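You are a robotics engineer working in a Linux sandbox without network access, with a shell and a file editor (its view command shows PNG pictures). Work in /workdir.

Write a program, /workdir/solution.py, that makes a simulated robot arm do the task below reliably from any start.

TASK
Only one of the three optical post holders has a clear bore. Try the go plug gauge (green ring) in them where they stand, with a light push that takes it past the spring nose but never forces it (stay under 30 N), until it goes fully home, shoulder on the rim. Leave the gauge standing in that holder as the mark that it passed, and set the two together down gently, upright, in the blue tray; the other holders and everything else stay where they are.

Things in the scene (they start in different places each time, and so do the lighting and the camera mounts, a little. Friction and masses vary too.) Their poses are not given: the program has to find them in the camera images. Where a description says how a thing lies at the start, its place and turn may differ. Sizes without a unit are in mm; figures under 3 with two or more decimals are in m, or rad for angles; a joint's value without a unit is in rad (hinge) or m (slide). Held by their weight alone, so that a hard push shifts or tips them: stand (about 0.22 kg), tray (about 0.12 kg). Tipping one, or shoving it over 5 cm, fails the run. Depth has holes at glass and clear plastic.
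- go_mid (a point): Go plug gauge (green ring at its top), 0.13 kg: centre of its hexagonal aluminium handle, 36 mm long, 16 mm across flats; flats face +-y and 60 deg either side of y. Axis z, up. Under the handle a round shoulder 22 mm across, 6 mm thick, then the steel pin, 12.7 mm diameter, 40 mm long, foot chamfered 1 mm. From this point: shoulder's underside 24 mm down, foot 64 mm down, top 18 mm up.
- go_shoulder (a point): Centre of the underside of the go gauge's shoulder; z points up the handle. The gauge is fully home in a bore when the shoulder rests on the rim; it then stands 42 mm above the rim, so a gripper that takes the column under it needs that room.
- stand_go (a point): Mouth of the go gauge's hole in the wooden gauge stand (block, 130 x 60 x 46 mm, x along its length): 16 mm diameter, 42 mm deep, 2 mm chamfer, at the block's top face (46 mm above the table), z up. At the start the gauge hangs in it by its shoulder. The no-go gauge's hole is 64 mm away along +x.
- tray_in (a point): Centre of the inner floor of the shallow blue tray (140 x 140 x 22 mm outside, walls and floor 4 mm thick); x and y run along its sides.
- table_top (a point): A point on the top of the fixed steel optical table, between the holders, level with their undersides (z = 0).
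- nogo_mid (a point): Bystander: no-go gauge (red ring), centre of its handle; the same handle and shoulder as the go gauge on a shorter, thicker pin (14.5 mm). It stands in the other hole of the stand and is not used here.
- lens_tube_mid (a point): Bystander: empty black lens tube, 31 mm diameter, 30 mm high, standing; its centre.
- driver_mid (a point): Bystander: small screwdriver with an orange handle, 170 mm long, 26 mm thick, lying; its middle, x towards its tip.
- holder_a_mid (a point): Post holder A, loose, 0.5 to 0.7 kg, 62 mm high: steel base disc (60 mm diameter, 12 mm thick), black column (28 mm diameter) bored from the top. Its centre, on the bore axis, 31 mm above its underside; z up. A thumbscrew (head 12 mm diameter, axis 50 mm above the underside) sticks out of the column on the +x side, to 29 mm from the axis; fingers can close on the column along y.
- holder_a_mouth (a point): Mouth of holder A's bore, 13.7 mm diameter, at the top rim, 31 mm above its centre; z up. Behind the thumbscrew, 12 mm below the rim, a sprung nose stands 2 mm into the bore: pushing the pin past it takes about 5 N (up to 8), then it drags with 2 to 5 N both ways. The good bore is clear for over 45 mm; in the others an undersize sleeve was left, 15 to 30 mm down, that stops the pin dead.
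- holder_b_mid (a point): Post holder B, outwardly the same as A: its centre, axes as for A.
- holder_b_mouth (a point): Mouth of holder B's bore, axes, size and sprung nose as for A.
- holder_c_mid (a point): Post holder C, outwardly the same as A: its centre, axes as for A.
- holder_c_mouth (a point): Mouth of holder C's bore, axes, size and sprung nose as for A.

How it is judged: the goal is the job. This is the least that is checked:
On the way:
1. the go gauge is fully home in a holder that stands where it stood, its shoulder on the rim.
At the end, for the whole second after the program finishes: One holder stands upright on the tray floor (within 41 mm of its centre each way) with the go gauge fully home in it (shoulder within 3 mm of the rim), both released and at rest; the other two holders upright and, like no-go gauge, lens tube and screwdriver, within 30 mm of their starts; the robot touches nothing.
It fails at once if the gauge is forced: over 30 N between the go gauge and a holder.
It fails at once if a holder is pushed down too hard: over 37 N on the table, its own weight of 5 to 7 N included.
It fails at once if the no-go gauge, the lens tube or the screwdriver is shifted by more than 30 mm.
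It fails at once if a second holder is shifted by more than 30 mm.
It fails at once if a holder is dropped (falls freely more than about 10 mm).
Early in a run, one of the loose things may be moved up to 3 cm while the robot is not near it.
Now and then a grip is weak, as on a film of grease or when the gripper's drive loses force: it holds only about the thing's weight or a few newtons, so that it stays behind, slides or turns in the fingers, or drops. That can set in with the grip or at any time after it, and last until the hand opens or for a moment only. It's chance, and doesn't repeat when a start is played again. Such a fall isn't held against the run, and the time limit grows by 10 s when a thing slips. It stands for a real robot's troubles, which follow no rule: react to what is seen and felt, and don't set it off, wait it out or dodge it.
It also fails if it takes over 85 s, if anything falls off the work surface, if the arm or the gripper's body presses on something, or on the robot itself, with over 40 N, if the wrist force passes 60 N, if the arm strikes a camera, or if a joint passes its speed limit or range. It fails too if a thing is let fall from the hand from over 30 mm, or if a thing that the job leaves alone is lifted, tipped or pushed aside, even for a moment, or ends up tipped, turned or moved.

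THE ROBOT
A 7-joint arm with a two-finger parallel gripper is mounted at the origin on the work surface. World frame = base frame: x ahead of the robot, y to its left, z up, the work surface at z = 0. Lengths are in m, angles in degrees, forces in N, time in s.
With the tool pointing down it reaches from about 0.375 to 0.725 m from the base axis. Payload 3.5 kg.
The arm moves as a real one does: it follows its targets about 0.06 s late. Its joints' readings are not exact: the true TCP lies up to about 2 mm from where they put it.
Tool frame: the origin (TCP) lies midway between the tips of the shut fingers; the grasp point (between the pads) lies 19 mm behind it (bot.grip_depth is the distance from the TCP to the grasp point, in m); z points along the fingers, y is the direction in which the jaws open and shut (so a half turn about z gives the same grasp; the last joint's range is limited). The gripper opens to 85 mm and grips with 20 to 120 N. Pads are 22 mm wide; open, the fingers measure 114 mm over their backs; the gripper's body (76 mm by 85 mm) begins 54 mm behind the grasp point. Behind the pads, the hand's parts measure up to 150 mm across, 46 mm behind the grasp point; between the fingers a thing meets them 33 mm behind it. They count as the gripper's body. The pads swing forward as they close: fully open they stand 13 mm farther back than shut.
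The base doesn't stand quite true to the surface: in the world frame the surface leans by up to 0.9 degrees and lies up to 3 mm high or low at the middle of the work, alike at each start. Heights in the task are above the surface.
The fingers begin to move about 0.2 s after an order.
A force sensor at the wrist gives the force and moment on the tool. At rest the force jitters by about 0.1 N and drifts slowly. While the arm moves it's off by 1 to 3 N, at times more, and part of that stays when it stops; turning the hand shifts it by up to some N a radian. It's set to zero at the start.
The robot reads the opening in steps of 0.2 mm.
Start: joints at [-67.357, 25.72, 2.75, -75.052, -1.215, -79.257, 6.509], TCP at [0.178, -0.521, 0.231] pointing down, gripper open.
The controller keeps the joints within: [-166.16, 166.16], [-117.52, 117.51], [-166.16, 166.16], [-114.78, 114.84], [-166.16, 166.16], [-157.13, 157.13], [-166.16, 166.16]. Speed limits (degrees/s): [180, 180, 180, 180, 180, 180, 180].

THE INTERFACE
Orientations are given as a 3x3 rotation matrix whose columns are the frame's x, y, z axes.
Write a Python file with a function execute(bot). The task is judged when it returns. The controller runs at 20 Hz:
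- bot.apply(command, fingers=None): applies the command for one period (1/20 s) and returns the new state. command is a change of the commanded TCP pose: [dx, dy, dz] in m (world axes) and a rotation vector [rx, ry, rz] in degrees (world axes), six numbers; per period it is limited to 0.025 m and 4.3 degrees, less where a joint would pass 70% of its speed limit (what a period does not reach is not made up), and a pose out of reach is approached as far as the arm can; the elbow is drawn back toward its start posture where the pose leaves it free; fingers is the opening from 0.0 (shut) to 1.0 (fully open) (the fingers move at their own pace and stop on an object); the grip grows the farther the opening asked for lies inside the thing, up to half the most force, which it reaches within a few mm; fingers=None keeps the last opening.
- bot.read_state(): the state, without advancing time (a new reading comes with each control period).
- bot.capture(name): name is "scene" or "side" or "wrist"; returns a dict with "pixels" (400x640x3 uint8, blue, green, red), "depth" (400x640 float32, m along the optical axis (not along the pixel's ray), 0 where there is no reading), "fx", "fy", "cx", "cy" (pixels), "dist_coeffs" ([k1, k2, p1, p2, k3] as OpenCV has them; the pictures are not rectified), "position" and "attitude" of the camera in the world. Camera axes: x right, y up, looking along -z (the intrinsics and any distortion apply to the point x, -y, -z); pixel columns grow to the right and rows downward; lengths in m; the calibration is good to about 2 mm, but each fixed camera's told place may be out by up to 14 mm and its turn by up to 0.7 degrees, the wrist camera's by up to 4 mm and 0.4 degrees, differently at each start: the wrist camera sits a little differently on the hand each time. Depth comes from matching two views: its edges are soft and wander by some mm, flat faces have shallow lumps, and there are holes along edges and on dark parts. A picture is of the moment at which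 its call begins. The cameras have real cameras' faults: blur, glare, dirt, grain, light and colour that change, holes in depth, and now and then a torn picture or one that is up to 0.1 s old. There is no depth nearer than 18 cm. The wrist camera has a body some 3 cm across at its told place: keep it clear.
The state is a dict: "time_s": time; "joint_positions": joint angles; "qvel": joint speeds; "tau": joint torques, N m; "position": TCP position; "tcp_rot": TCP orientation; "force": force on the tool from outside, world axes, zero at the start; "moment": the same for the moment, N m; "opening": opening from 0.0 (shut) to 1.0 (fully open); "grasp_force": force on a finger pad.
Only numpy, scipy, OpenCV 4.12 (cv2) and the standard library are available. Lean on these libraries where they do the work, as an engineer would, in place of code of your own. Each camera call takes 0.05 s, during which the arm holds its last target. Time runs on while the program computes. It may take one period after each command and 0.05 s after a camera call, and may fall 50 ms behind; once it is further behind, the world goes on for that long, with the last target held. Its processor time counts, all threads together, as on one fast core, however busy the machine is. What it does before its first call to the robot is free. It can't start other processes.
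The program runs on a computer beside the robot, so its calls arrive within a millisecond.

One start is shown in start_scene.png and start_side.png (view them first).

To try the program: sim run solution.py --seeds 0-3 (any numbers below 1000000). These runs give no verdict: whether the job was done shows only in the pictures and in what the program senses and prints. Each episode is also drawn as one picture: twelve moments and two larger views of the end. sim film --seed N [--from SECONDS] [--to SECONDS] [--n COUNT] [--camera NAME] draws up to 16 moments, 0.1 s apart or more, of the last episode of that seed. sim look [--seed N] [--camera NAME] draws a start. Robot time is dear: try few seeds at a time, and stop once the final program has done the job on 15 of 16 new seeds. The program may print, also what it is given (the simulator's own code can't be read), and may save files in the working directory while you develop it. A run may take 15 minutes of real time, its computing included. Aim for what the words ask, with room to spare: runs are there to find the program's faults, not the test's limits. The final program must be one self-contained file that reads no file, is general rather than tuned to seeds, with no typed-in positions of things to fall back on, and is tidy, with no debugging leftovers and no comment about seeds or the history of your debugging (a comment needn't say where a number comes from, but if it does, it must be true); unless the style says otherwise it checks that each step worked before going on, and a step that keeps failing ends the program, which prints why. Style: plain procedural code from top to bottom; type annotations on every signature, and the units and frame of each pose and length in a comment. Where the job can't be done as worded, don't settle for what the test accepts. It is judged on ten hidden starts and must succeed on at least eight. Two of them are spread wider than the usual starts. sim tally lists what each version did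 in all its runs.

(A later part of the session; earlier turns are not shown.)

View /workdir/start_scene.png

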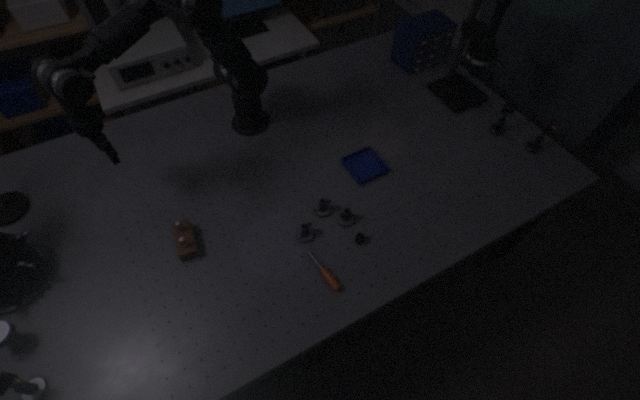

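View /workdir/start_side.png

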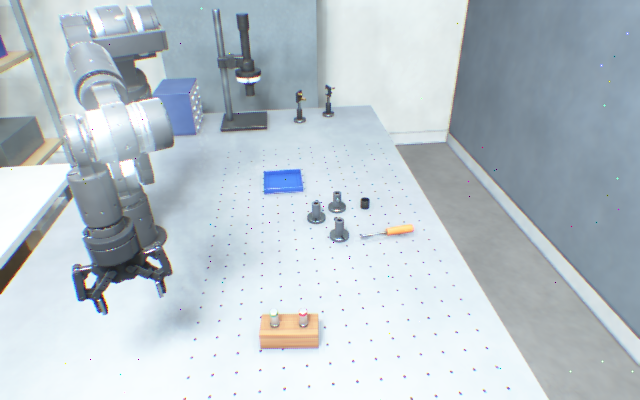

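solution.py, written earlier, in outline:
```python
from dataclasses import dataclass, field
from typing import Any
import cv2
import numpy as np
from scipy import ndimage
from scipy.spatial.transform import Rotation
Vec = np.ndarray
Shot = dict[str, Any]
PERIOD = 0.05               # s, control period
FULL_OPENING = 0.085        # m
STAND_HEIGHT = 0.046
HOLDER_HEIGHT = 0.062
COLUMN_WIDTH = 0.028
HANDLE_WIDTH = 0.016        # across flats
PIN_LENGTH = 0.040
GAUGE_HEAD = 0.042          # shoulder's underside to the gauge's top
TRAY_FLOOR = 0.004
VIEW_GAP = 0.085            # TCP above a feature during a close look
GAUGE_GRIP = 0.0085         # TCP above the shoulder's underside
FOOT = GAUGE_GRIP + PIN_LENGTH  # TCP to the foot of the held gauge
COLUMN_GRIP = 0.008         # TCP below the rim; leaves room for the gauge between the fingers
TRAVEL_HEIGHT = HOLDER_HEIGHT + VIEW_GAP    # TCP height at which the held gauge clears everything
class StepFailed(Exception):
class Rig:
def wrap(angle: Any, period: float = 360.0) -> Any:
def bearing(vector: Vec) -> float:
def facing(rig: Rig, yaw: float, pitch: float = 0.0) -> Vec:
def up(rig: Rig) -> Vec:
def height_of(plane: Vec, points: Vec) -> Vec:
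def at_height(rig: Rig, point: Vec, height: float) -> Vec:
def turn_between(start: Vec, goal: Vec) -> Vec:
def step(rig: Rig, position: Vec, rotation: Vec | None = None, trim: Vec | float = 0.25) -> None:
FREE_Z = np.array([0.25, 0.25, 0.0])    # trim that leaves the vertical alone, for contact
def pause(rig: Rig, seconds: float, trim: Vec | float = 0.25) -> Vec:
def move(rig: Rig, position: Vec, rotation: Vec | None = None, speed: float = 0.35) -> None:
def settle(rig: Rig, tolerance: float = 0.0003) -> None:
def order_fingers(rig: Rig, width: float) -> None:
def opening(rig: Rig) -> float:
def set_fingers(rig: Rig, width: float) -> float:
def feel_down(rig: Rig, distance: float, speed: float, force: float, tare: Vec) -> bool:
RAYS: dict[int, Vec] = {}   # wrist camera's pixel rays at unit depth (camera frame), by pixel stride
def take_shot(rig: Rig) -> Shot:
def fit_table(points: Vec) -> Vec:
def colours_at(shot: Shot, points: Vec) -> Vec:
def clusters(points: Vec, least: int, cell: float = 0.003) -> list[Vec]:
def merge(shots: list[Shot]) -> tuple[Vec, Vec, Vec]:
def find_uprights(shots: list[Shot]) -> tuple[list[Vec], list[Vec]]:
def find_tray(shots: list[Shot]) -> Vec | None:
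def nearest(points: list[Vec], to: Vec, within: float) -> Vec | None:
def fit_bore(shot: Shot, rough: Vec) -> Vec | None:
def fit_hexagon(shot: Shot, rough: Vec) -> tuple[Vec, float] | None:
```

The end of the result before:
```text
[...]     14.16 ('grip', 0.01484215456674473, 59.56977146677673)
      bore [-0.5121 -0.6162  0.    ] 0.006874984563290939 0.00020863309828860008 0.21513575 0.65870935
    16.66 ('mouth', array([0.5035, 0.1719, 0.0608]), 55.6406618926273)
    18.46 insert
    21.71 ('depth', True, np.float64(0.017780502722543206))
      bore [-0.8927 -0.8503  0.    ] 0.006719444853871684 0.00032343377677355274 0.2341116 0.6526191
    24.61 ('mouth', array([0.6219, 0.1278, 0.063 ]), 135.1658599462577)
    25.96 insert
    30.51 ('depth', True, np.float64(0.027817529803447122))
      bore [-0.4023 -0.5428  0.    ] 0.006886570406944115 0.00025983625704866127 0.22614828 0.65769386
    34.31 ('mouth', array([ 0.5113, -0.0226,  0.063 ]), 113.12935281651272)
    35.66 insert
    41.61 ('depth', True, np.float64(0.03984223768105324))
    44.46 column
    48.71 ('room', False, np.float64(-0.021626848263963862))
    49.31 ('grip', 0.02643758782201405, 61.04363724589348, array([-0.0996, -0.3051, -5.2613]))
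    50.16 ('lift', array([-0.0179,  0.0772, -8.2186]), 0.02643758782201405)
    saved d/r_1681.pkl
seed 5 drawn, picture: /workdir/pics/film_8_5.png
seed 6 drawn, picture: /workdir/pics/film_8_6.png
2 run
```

```bash
cd /workdir; cat > plot.py <<'E'
import pickle,sys,cv2,numpy as np
caps,log=pickle.load(open(sys.argv[1],'rb'))
t0,t1=(float(sys.argv[2]),float(sys.argv[3])) if len(sys.argv)>2 else (0,99)
L=[s for c,f,s in log if t0<=s['time_s']<=t1]
t=np.array([s['time_s'] for s in L]);F=np.array([s['force'] for s in L]);P=np.array([s['position'] for s in L])
im=np.full((1200,1900,3),255,'u1');X=lambda t_:40+(t_-t[0])/(t[-1]-t[0])*1850
def panel(i,Y,lo,hi,st):
    f=lambda y:i*300+290-(np.clip(y,lo,hi)-lo)/(hi-lo)*280
    for g in np.arange(lo,hi+1e-9,st):
        cv2.line(im,(40,int(f(g))),(1890,int(f(g))),(225,)*3);cv2.putText(im,f'{g:g}',(0,int(f(g))+4),0,.4,0)
    for y,c in zip(Y.T,[(0,0,255),(0,160,0),(255,0,0)]): cv2.polylines(im,[np.c_[X(t),f(y)].astype('i4')],False,c)
for g in range(int(t[0])+1,int(t[-1])+1): cv2.line(im,(int(X(g)),0),(int(X(g)),1200),(225,)*3);cv2.putText(im,str(g),(int(X(g)),1198),0,.4,0)
panel(0,F,-12,20,4);panel(1,P[:,2:]*1e3,30,170,20)
from scipy.ndimage import median_filter
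panel(2,(P[:,:2]-median_filter(P[:,:2],(61,1)))*1e3,-2,2,.5)
panel(3,np.array([[s['opening']*85,s['grasp_force']] for s in L]),0,80,10)
cv2.imwrite('m.png',im)
E
python3 plot.py d/r_1681.pkl 10 54; python3 -c "
import pickle,cv2,numpy as np
rows=[]
for f in ('f05f','1681'):
  caps,log=pickle.load(open(f'd/r_{f}.pkl','rb'))
  rows+= [np.hstack([caps[i][1]['pixels'][150:,200:560] for i in (5,6,8,-1)])]
cv2.imwrite('m2.png',cv2.resize((np.vstack(rows)/255.)**.6*255,None,fx=1.5,fy=1.5,interpolation=cv2.INTER_CUBIC))
for c,f,s in log:
  if 48.6<s['time_s']<50.2 or 21.3<s['time_s']<22.2 or 12.4<s['time_s']<13: print(round(s['time_s'],2),round(c[2]*1e3,2),np.round(s['position']*1e3,2),np.round(s['force'],1),round(s['opening']*85,1),round(s['grasp_force']))
"
```

View /workdir/m.png

View /workdir/m2.png

View /workdir/pics/film_8_6.png

```text
12.41 -0.4 [450.08 311.83  44.81] [-3.4 -0.5  0.4] 34.1 0
12.46 -0.4 [450.09 311.83  44.41] [-3.2 -0.5  0.2] 34.1 0
12.51 -0.4 [450.1  311.82  44.01] [-3.1 -0.4  0.2] 34.1 0
12.56 -0.4 [450.11 311.82  43.61] [-3.2 -0.5  0.3] 34.1 0
12.61 -0.4 [450.12 311.81  43.21] [-3.  -0.8  0.3] 34.1 0
12.66 -0.4 [450.13 311.81  42.81] [-3.1 -0.7  0.4] 34.1 0
12.71 -0.4 [450.13 311.81  42.41] [-3.4 -0.5  0.2] 34.1 0
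12.76 -0.4 [450.14 311.8   42.05] [-3.8 -0.2  6.1] 34.1 3
12.81 1.05 [450.14 311.8   42.06] [-3.5 -0.3  3.9] 34.1 2
12.86 2.33 [450.14 311.81  42.08] [-3.1 -0.5  2.7] 34.1 1
12.91 3.02 [449.2  311.09  42.82] [-3.3 -0.6 -0.6] 34.1 0
12.96 2.96 [448.21 310.32  45.2 ] [-3.  -0.8 -0.6] 34.1 0
21.31 -0.4 [502.98 172.22  93.22] [-3.9 -1.9 -0.3] 14.8 59
21.36 -0.4 [502.98 172.22  92.82] [-3.9 -2.  -0.3] 14.8 59
21.41 -0.4 [502.98 172.22  92.42] [-4.  -2.1 -0.3] 14.8 59
21.46 -0.4 [502.98 172.22  92.03] [-3.9 -1.8  0. ] 14.8 59
21.51 -0.4 [502.99 172.21  91.69] [-4.2 -1.7  3.4] 14.8 59
21.56 -0.4 [502.99 172.21  91.65] [-4.4 -1.7  5.7] 14.8 59
21.61 -0.4 [503.  172.2  91.6] [-4.4 -1.6  8.4] 14.8 60
21.66 -0.4 [503.01 172.19  91.56] [-4.6 -1.2 11. ] 14.8 60
21.71 -0.4 [503.02 172.17  91.51] [-4.6 -1.  13.2] 14.8 60
21.76 -0.23 [503.08 172.17  91.47] [-5.3 -1.2 15.3] 14.8 61
21.81 -0.1 [503.15 172.15  91.46] [-5.7 -1.3 15.8] 14.8 61
21.86 0.13 [503.15 172.14  91.46] [-5.7 -1.3 15.7] 14.8 61
21.91 0.39 [503.14 172.15  91.46] [-5.5 -1.5 15.6] 14.8 61
21.96 0.69 [503.14 172.15  91.46] [-5.5 -1.4 15.4] 14.8 61
22.01 1.01 [503.08 172.12  91.47] [-4.5 -1.2 15. ] 14.8 61
22.06 1.35 [503.05 172.13  91.51] [-4.2 -1.6 11.9] 14.8 61
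22.11 1.7 [502.96 172.21  91.67] [-4.  -2.1  3.1] 14.8 59
22.16 2.03 [502.   172.03  91.98] [-3.5 -1.7 -2.9] 14.8 59
48.61 -0.4 [511.61 -22.83  42.13] [-0.3  0.6 -0.1] 35.9 0
48.66 -0.4 [511.62 -22.83  41.73] [-0.5  0.3  0. ] 35.9 0
48.71 -0.4 [511.62 -22.84  41.33] [-0.5  0.3  0.1] 35.9 0
48.76 0.79 [511.53 -22.83  41.13] [-0.7  0.5 -0.1] 35.9 0
48.81 1.38 [511.53 -22.88  41.11] [-0.4  0.2 -0.1] 35.9 0
48.86 0.9 [511.15 -22.9   41.29] [-0.5  0.1 -0.2] 35.9 0
48.91 0.0 [510.73 -22.92  41.81] [-0.4  0.1 -0.1] 35.9 0
48.96 0.0 [510.7  -22.93  42.1 ] [-0.2  0.1  0. ] 35.9 0
49.01 0.0 [510.8  -22.89  42.29] [-0.2  0.3 -0.2] 35.9 0
49.06 0.0 [510.93 -22.86  42.47] [-0.2  0.3 -0.1] 35.9 0
49.11 0.0 [511.05 -22.83  42.65] [-0.3  0.2 -0.3] 30.1 0
49.16 0.0 [511.38 -22.75  43.01] [-0.1  0.4  0.1] 26.4 62
49.21 0.0 [511.38 -22.75  43.03] [-0.3  0.1 -2.3] 26.4 61
49.26 0.0 [511.38 -22.74  43.04] [-0.3 -0.1 -4.1] 26.4 61
49.31 0.0 [511.38 -22.75  43.05] [-0.3 -0.3 -5.4] 26.4 61
49.36 0.5 [511.4  -22.7   43.08] [-0.4  0.1 -8.4] 26.4 61
49.41 0.95 [511.52 -22.58  43.46] [-0.2  0.  -8.6] 26.4 61
49.46 1.24 [511.64 -22.62  44.45] [-0.1  0.2 -8.7] 26.4 61
49.51 1.37 [511.8  -22.72  45.89] [-0.4  0.1 -8.1] 26.4 61
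49.56 1.33 [512.04 -22.79  47.5 ] [-0.2 -0.5 -7.9] 26.4 61
49.61 1.18 [512.18 -22.81  49.05] [-0.3 -0.4 -7.9] 26.4 61
49.66 0.93 [512.18 -22.8   50.36] [-0.2 -0.1 -8. ] 26.4 61
49.71 0.59 [512.1  -22.77  51.37] [-0.3 -0.3 -7.8] 26.4 61
49.76 0.15 [512.   -22.75  52.  ] [-0.3 -0.  -7.9] 26.4 61
49.81 -0.09 [511.91 -22.74  52.23] [-0.3  0.2 -8. ] 26.4 61
49.86 -0.07 [511.89 -22.72  52.25] [-0.1  0.2 -8.2] 26.4 61
49.91 -0.07 [511.92 -22.71  52.23] [-0.2  0.1 -8.3] 26.4 61
49.96 -0.07 [511.95 -22.7   52.21] [-0.2  0.1 -8.3] 26.4 61
50.01 -0.06 [511.98 -22.7   52.2 ] [-0.3  0.  -8.5] 26.4 61
50.06 -0.06 [512.01 -22.7   52.23] [-0.3  0.2 -8.3] 26.4 61
50.11 -0.07 [512.08 -22.7   52.31] [-0.2  0.1 -8.3] 26.4 61
50.16 -0.09 [512.14 -22.7   52.37] [-0.3  0.2 -8.3] 26.4 61
[ WARN:0@0.679] global loadsave.cpp:1063 imwrite_ Unsupported depth image for selected encoder is fallbacked to CV_8U.
```

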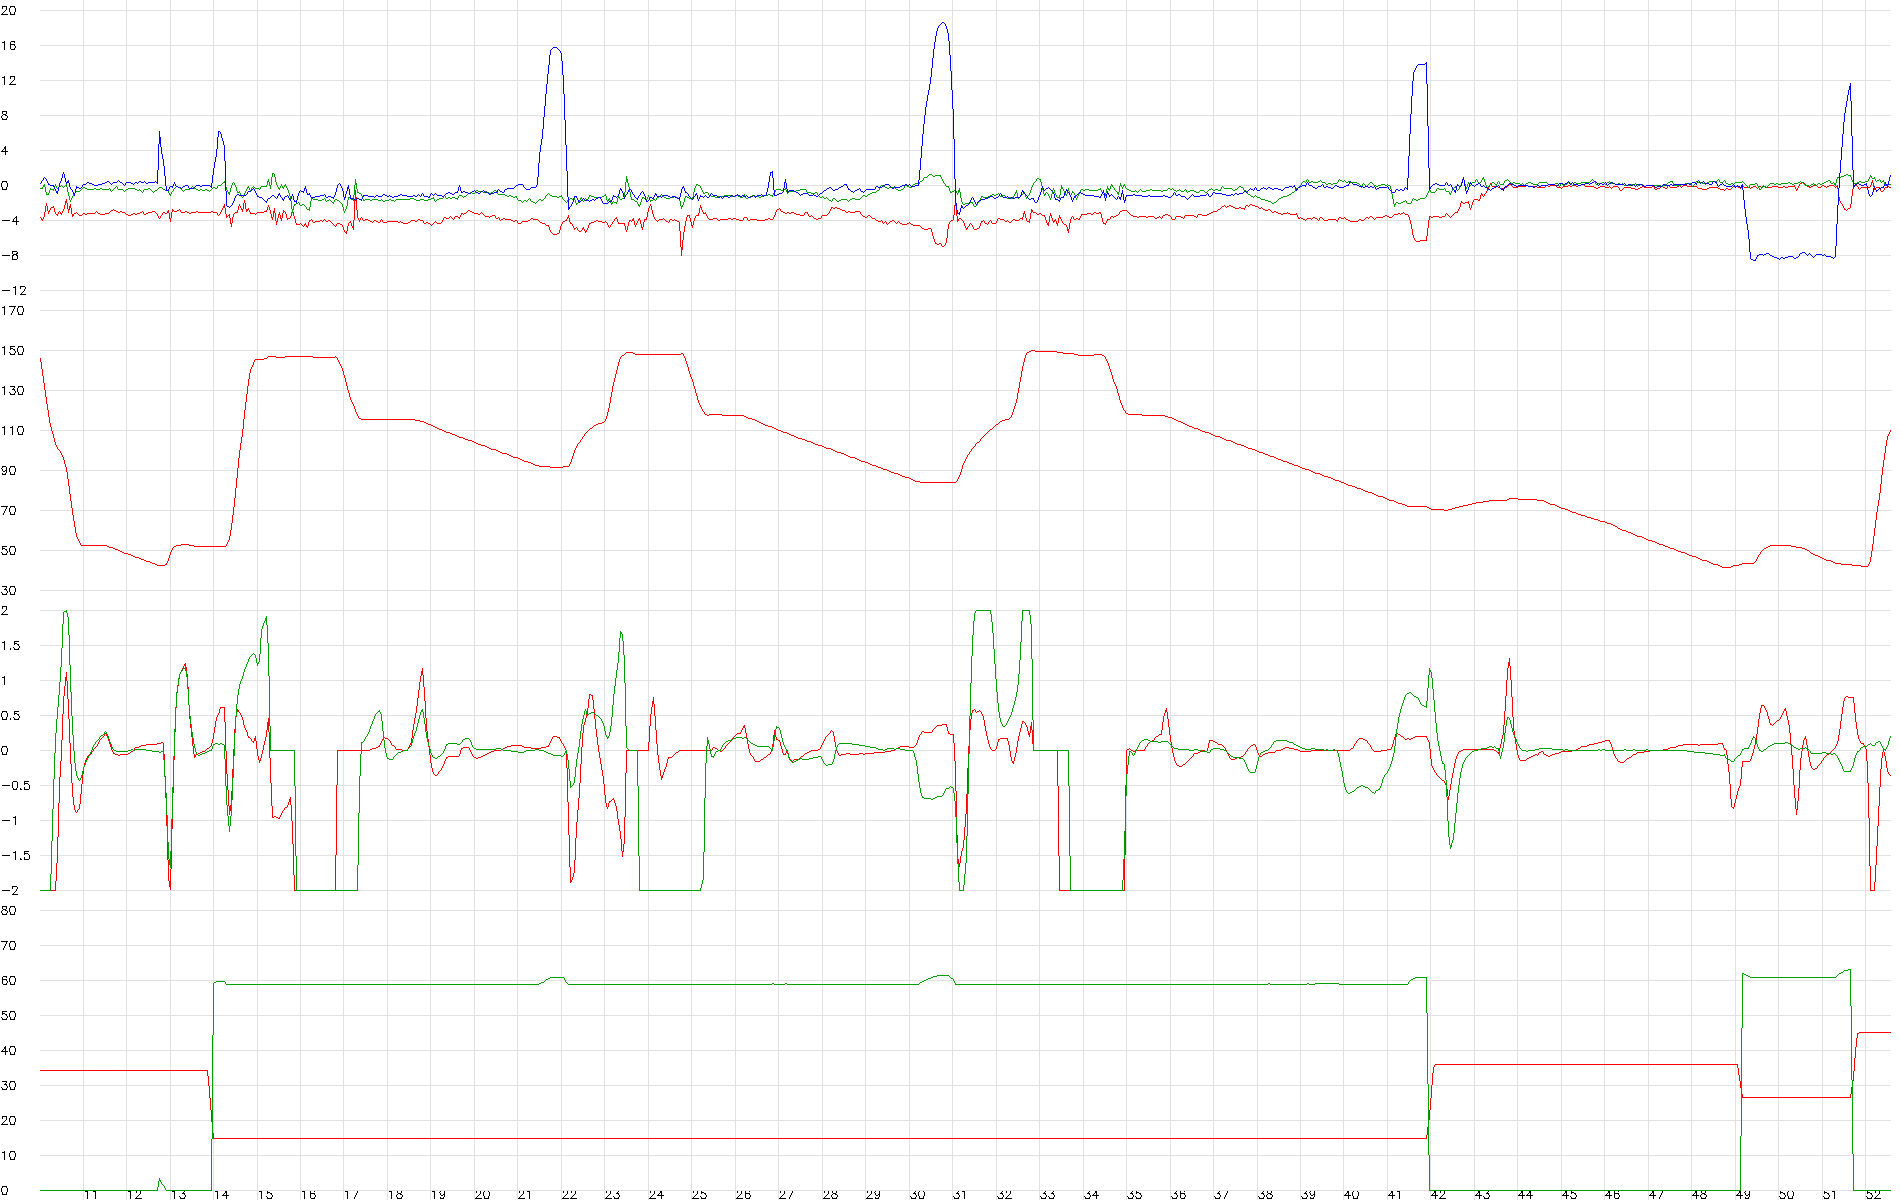

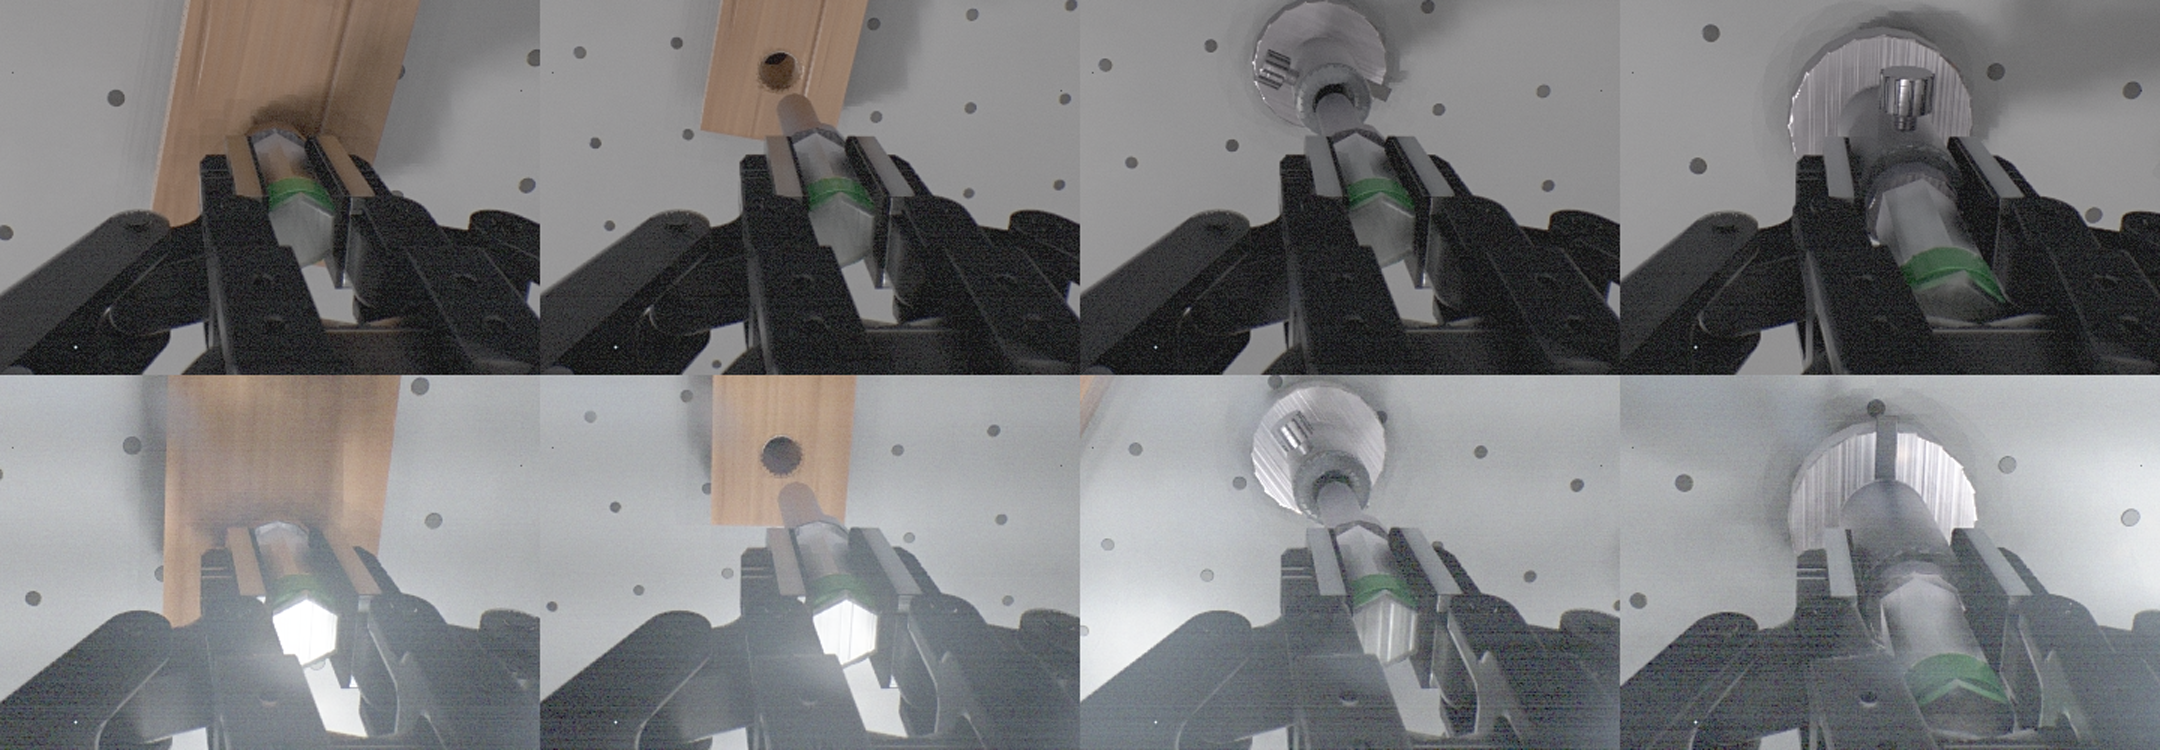

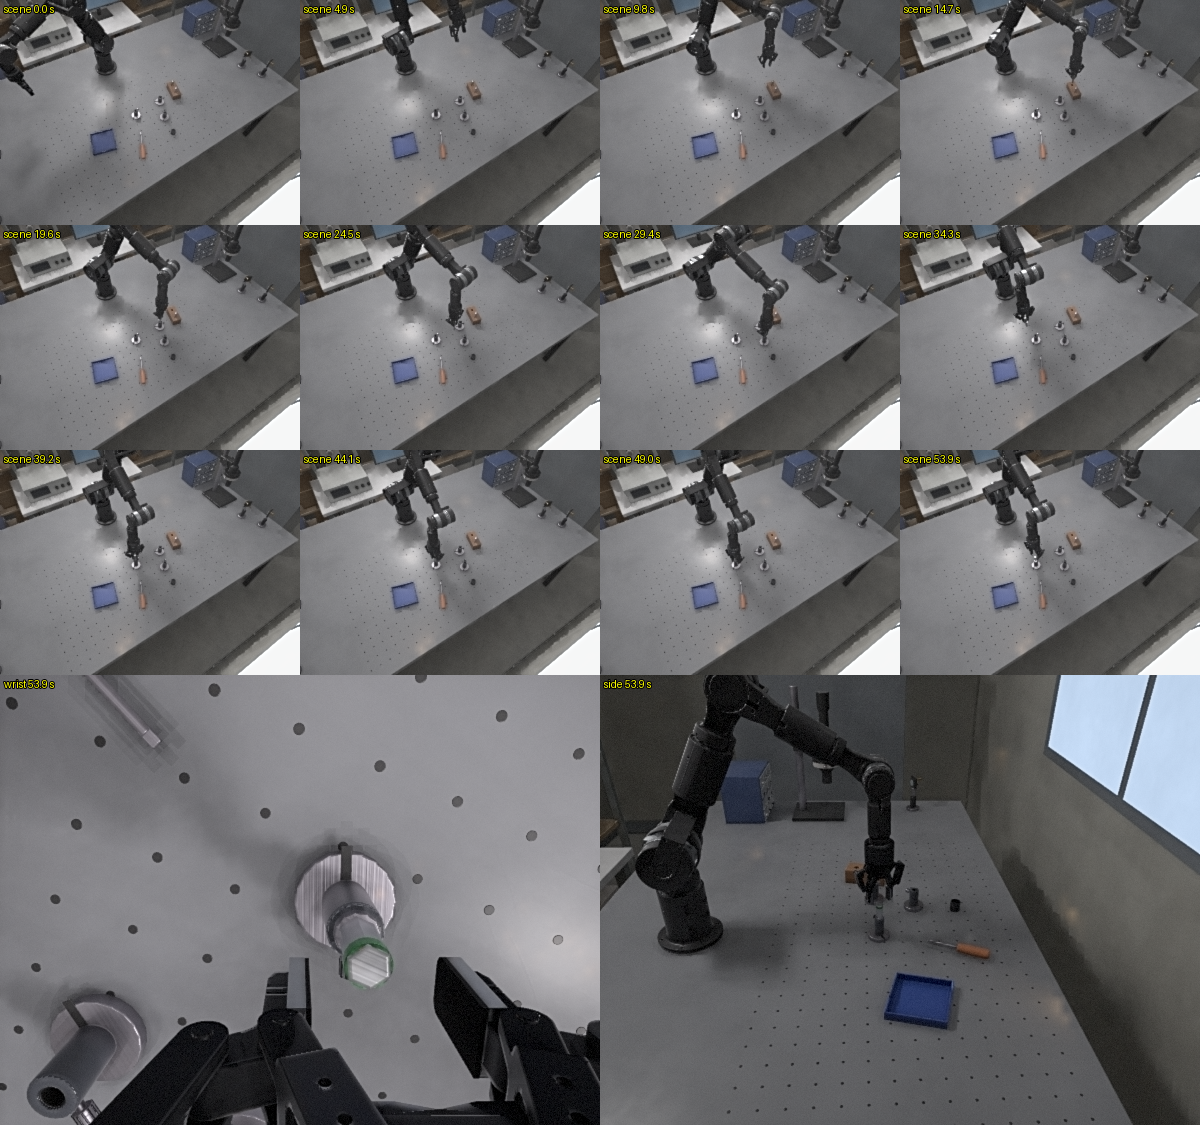

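```bash
cd /workdir; cat > a.py <<'E'
import pickle,numpy as np,time
from solution import *
np.set_printoptions(precision=2,suppress=True,linewidth=200)
for f in ('f05f','1681'):
  caps,log=pickle.load(open(f'd/r_{f}.pkl','rb'))
  for n,c,s in caps[4:]:
    c=dict(c);c['white']=np.median(c['pixels'][:250].reshape(-1,3),0)
    z,y=np.meshgrid(np.arange(-.065,.02,.0005),np.linspace(-.005,.003,9),indexing='ij')
    P=np.dstack([np.sqrt(.0096**2-y*y),y,z])@s['tcp_rot'].T+s['position']
    col=colours_at(c,P).mean(1);g=ndimage.gaussian_filter1d((col[:,1]-(col[:,0]+col[:,2])/2)/(col.mean(1)+.1),2)
    i=g.argmax();w=np.clip(g-g[i]/2,0,None)*(abs(z[:,0]-z[i,0])<.008)
    print(round(s['time_s'],1),round(g[i],2),round((w@z[:,0])/w.sum()*1e3,2),(w>0).sum()/2,np.round(np.sort(g[abs(z[:,0]-z[i,0])>.008])[-1],2))
E
python3 a.py; python3 plot.py d/r_f05f.pkl 18 36
```

View /workdir/m.png

```text
10.5 0.0 -38.58 1.5 -0.0
15.7 0.47 -24.53 9.0 0.04
16.7 0.4 -24.74 9.0 0.02
18.8 0.43 -24.99 8.5 0.02
20.6 0.41 -24.97 9.0 0.03
26.9 0.42 -25.15 9.5 0.02
28.3 0.41 -25.02 9.0 0.03
42.3 0.4 -53.61 8.5 0.02
9.5 0.01 -13.97 9.0 0.01
14.2 0.09 -35.12 8.5 0.0
15.1 0.11 -34.79 9.5 0.01
16.7 0.26 -34.92 9.5 0.01
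18.5 0.27 -34.63 9.0 0.02
24.6 0.27 -34.81 9.0 0.01
26.0 0.25 -34.66 9.0 0.01
34.3 0.2 -35.22 9.0 0.01
35.7 0.22 -34.89 9.0 0.01
50.2 0.19 -62.11 7.0 0.01
```

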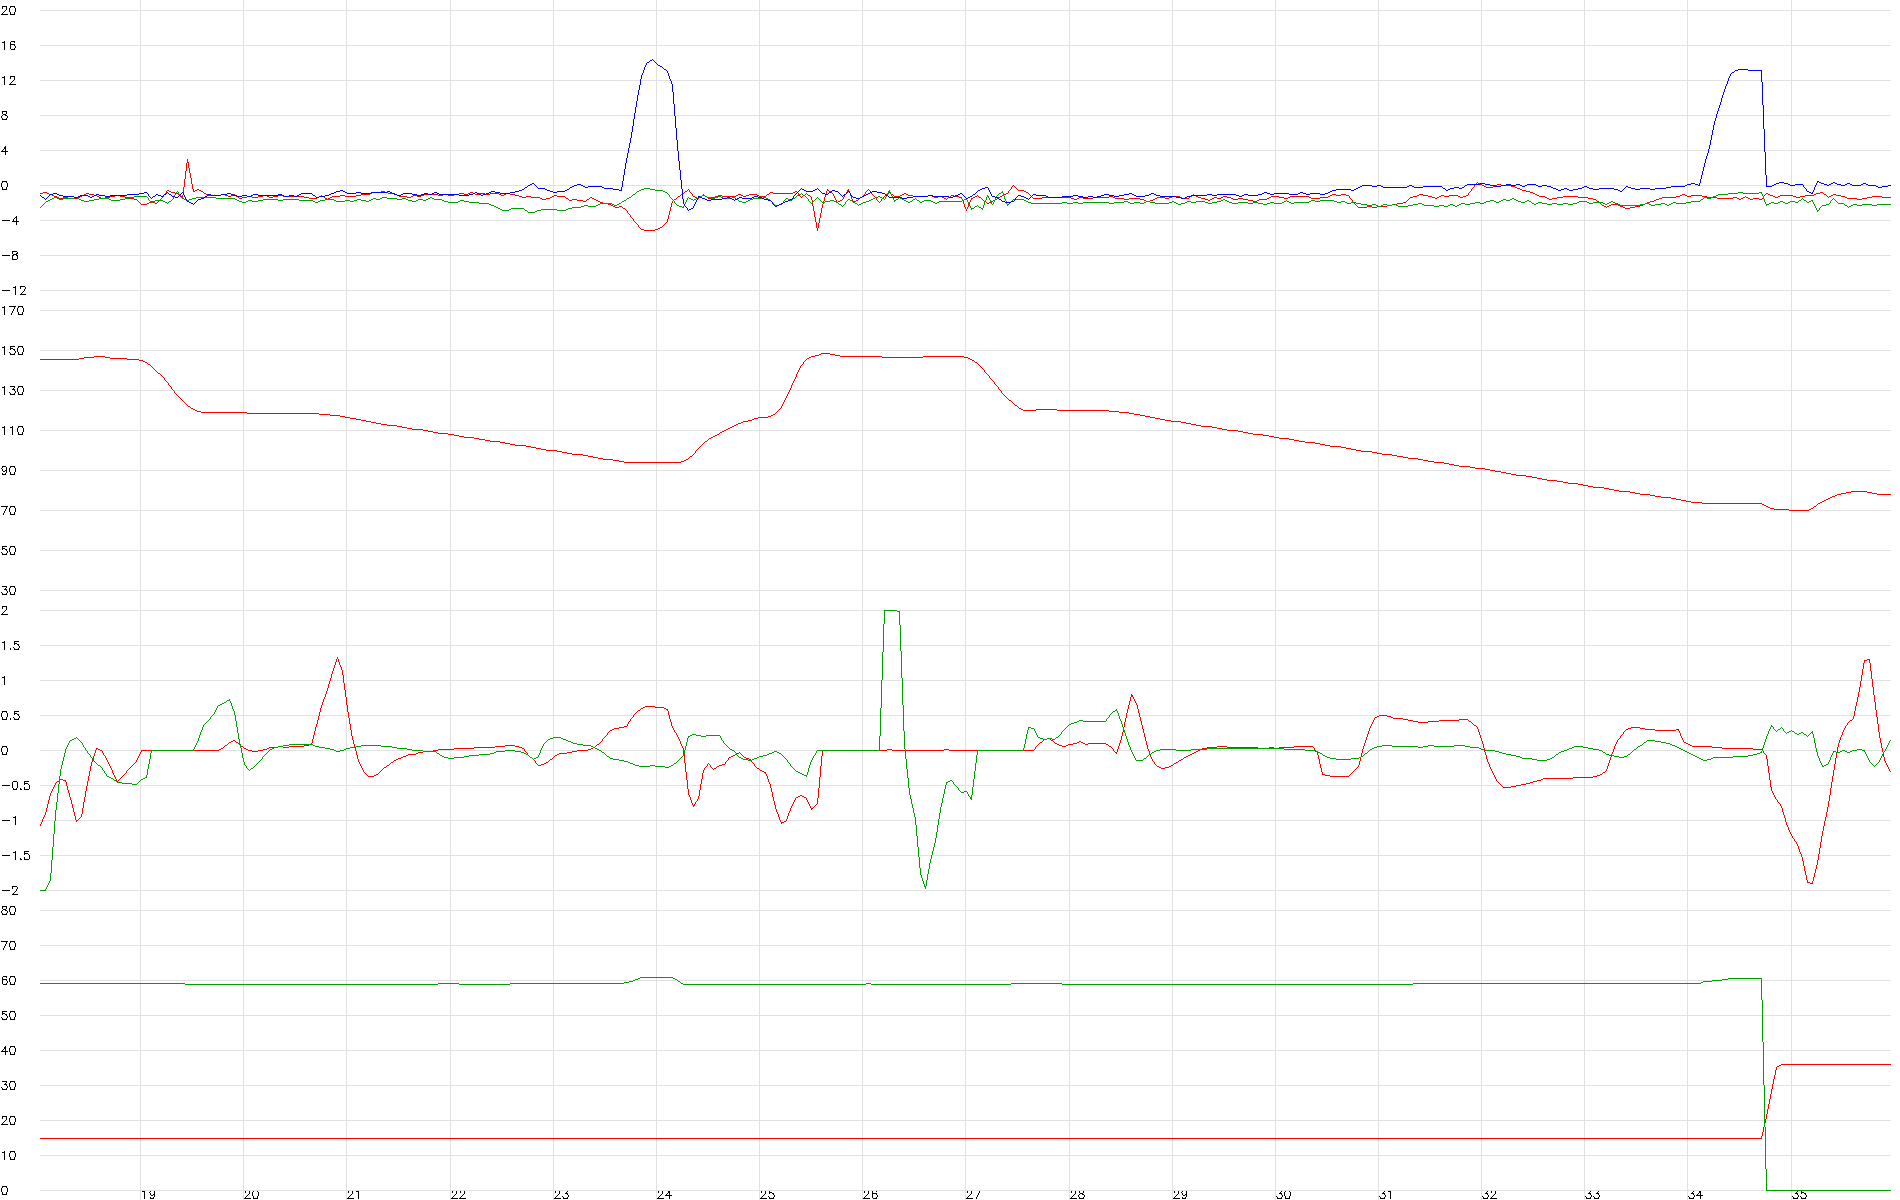

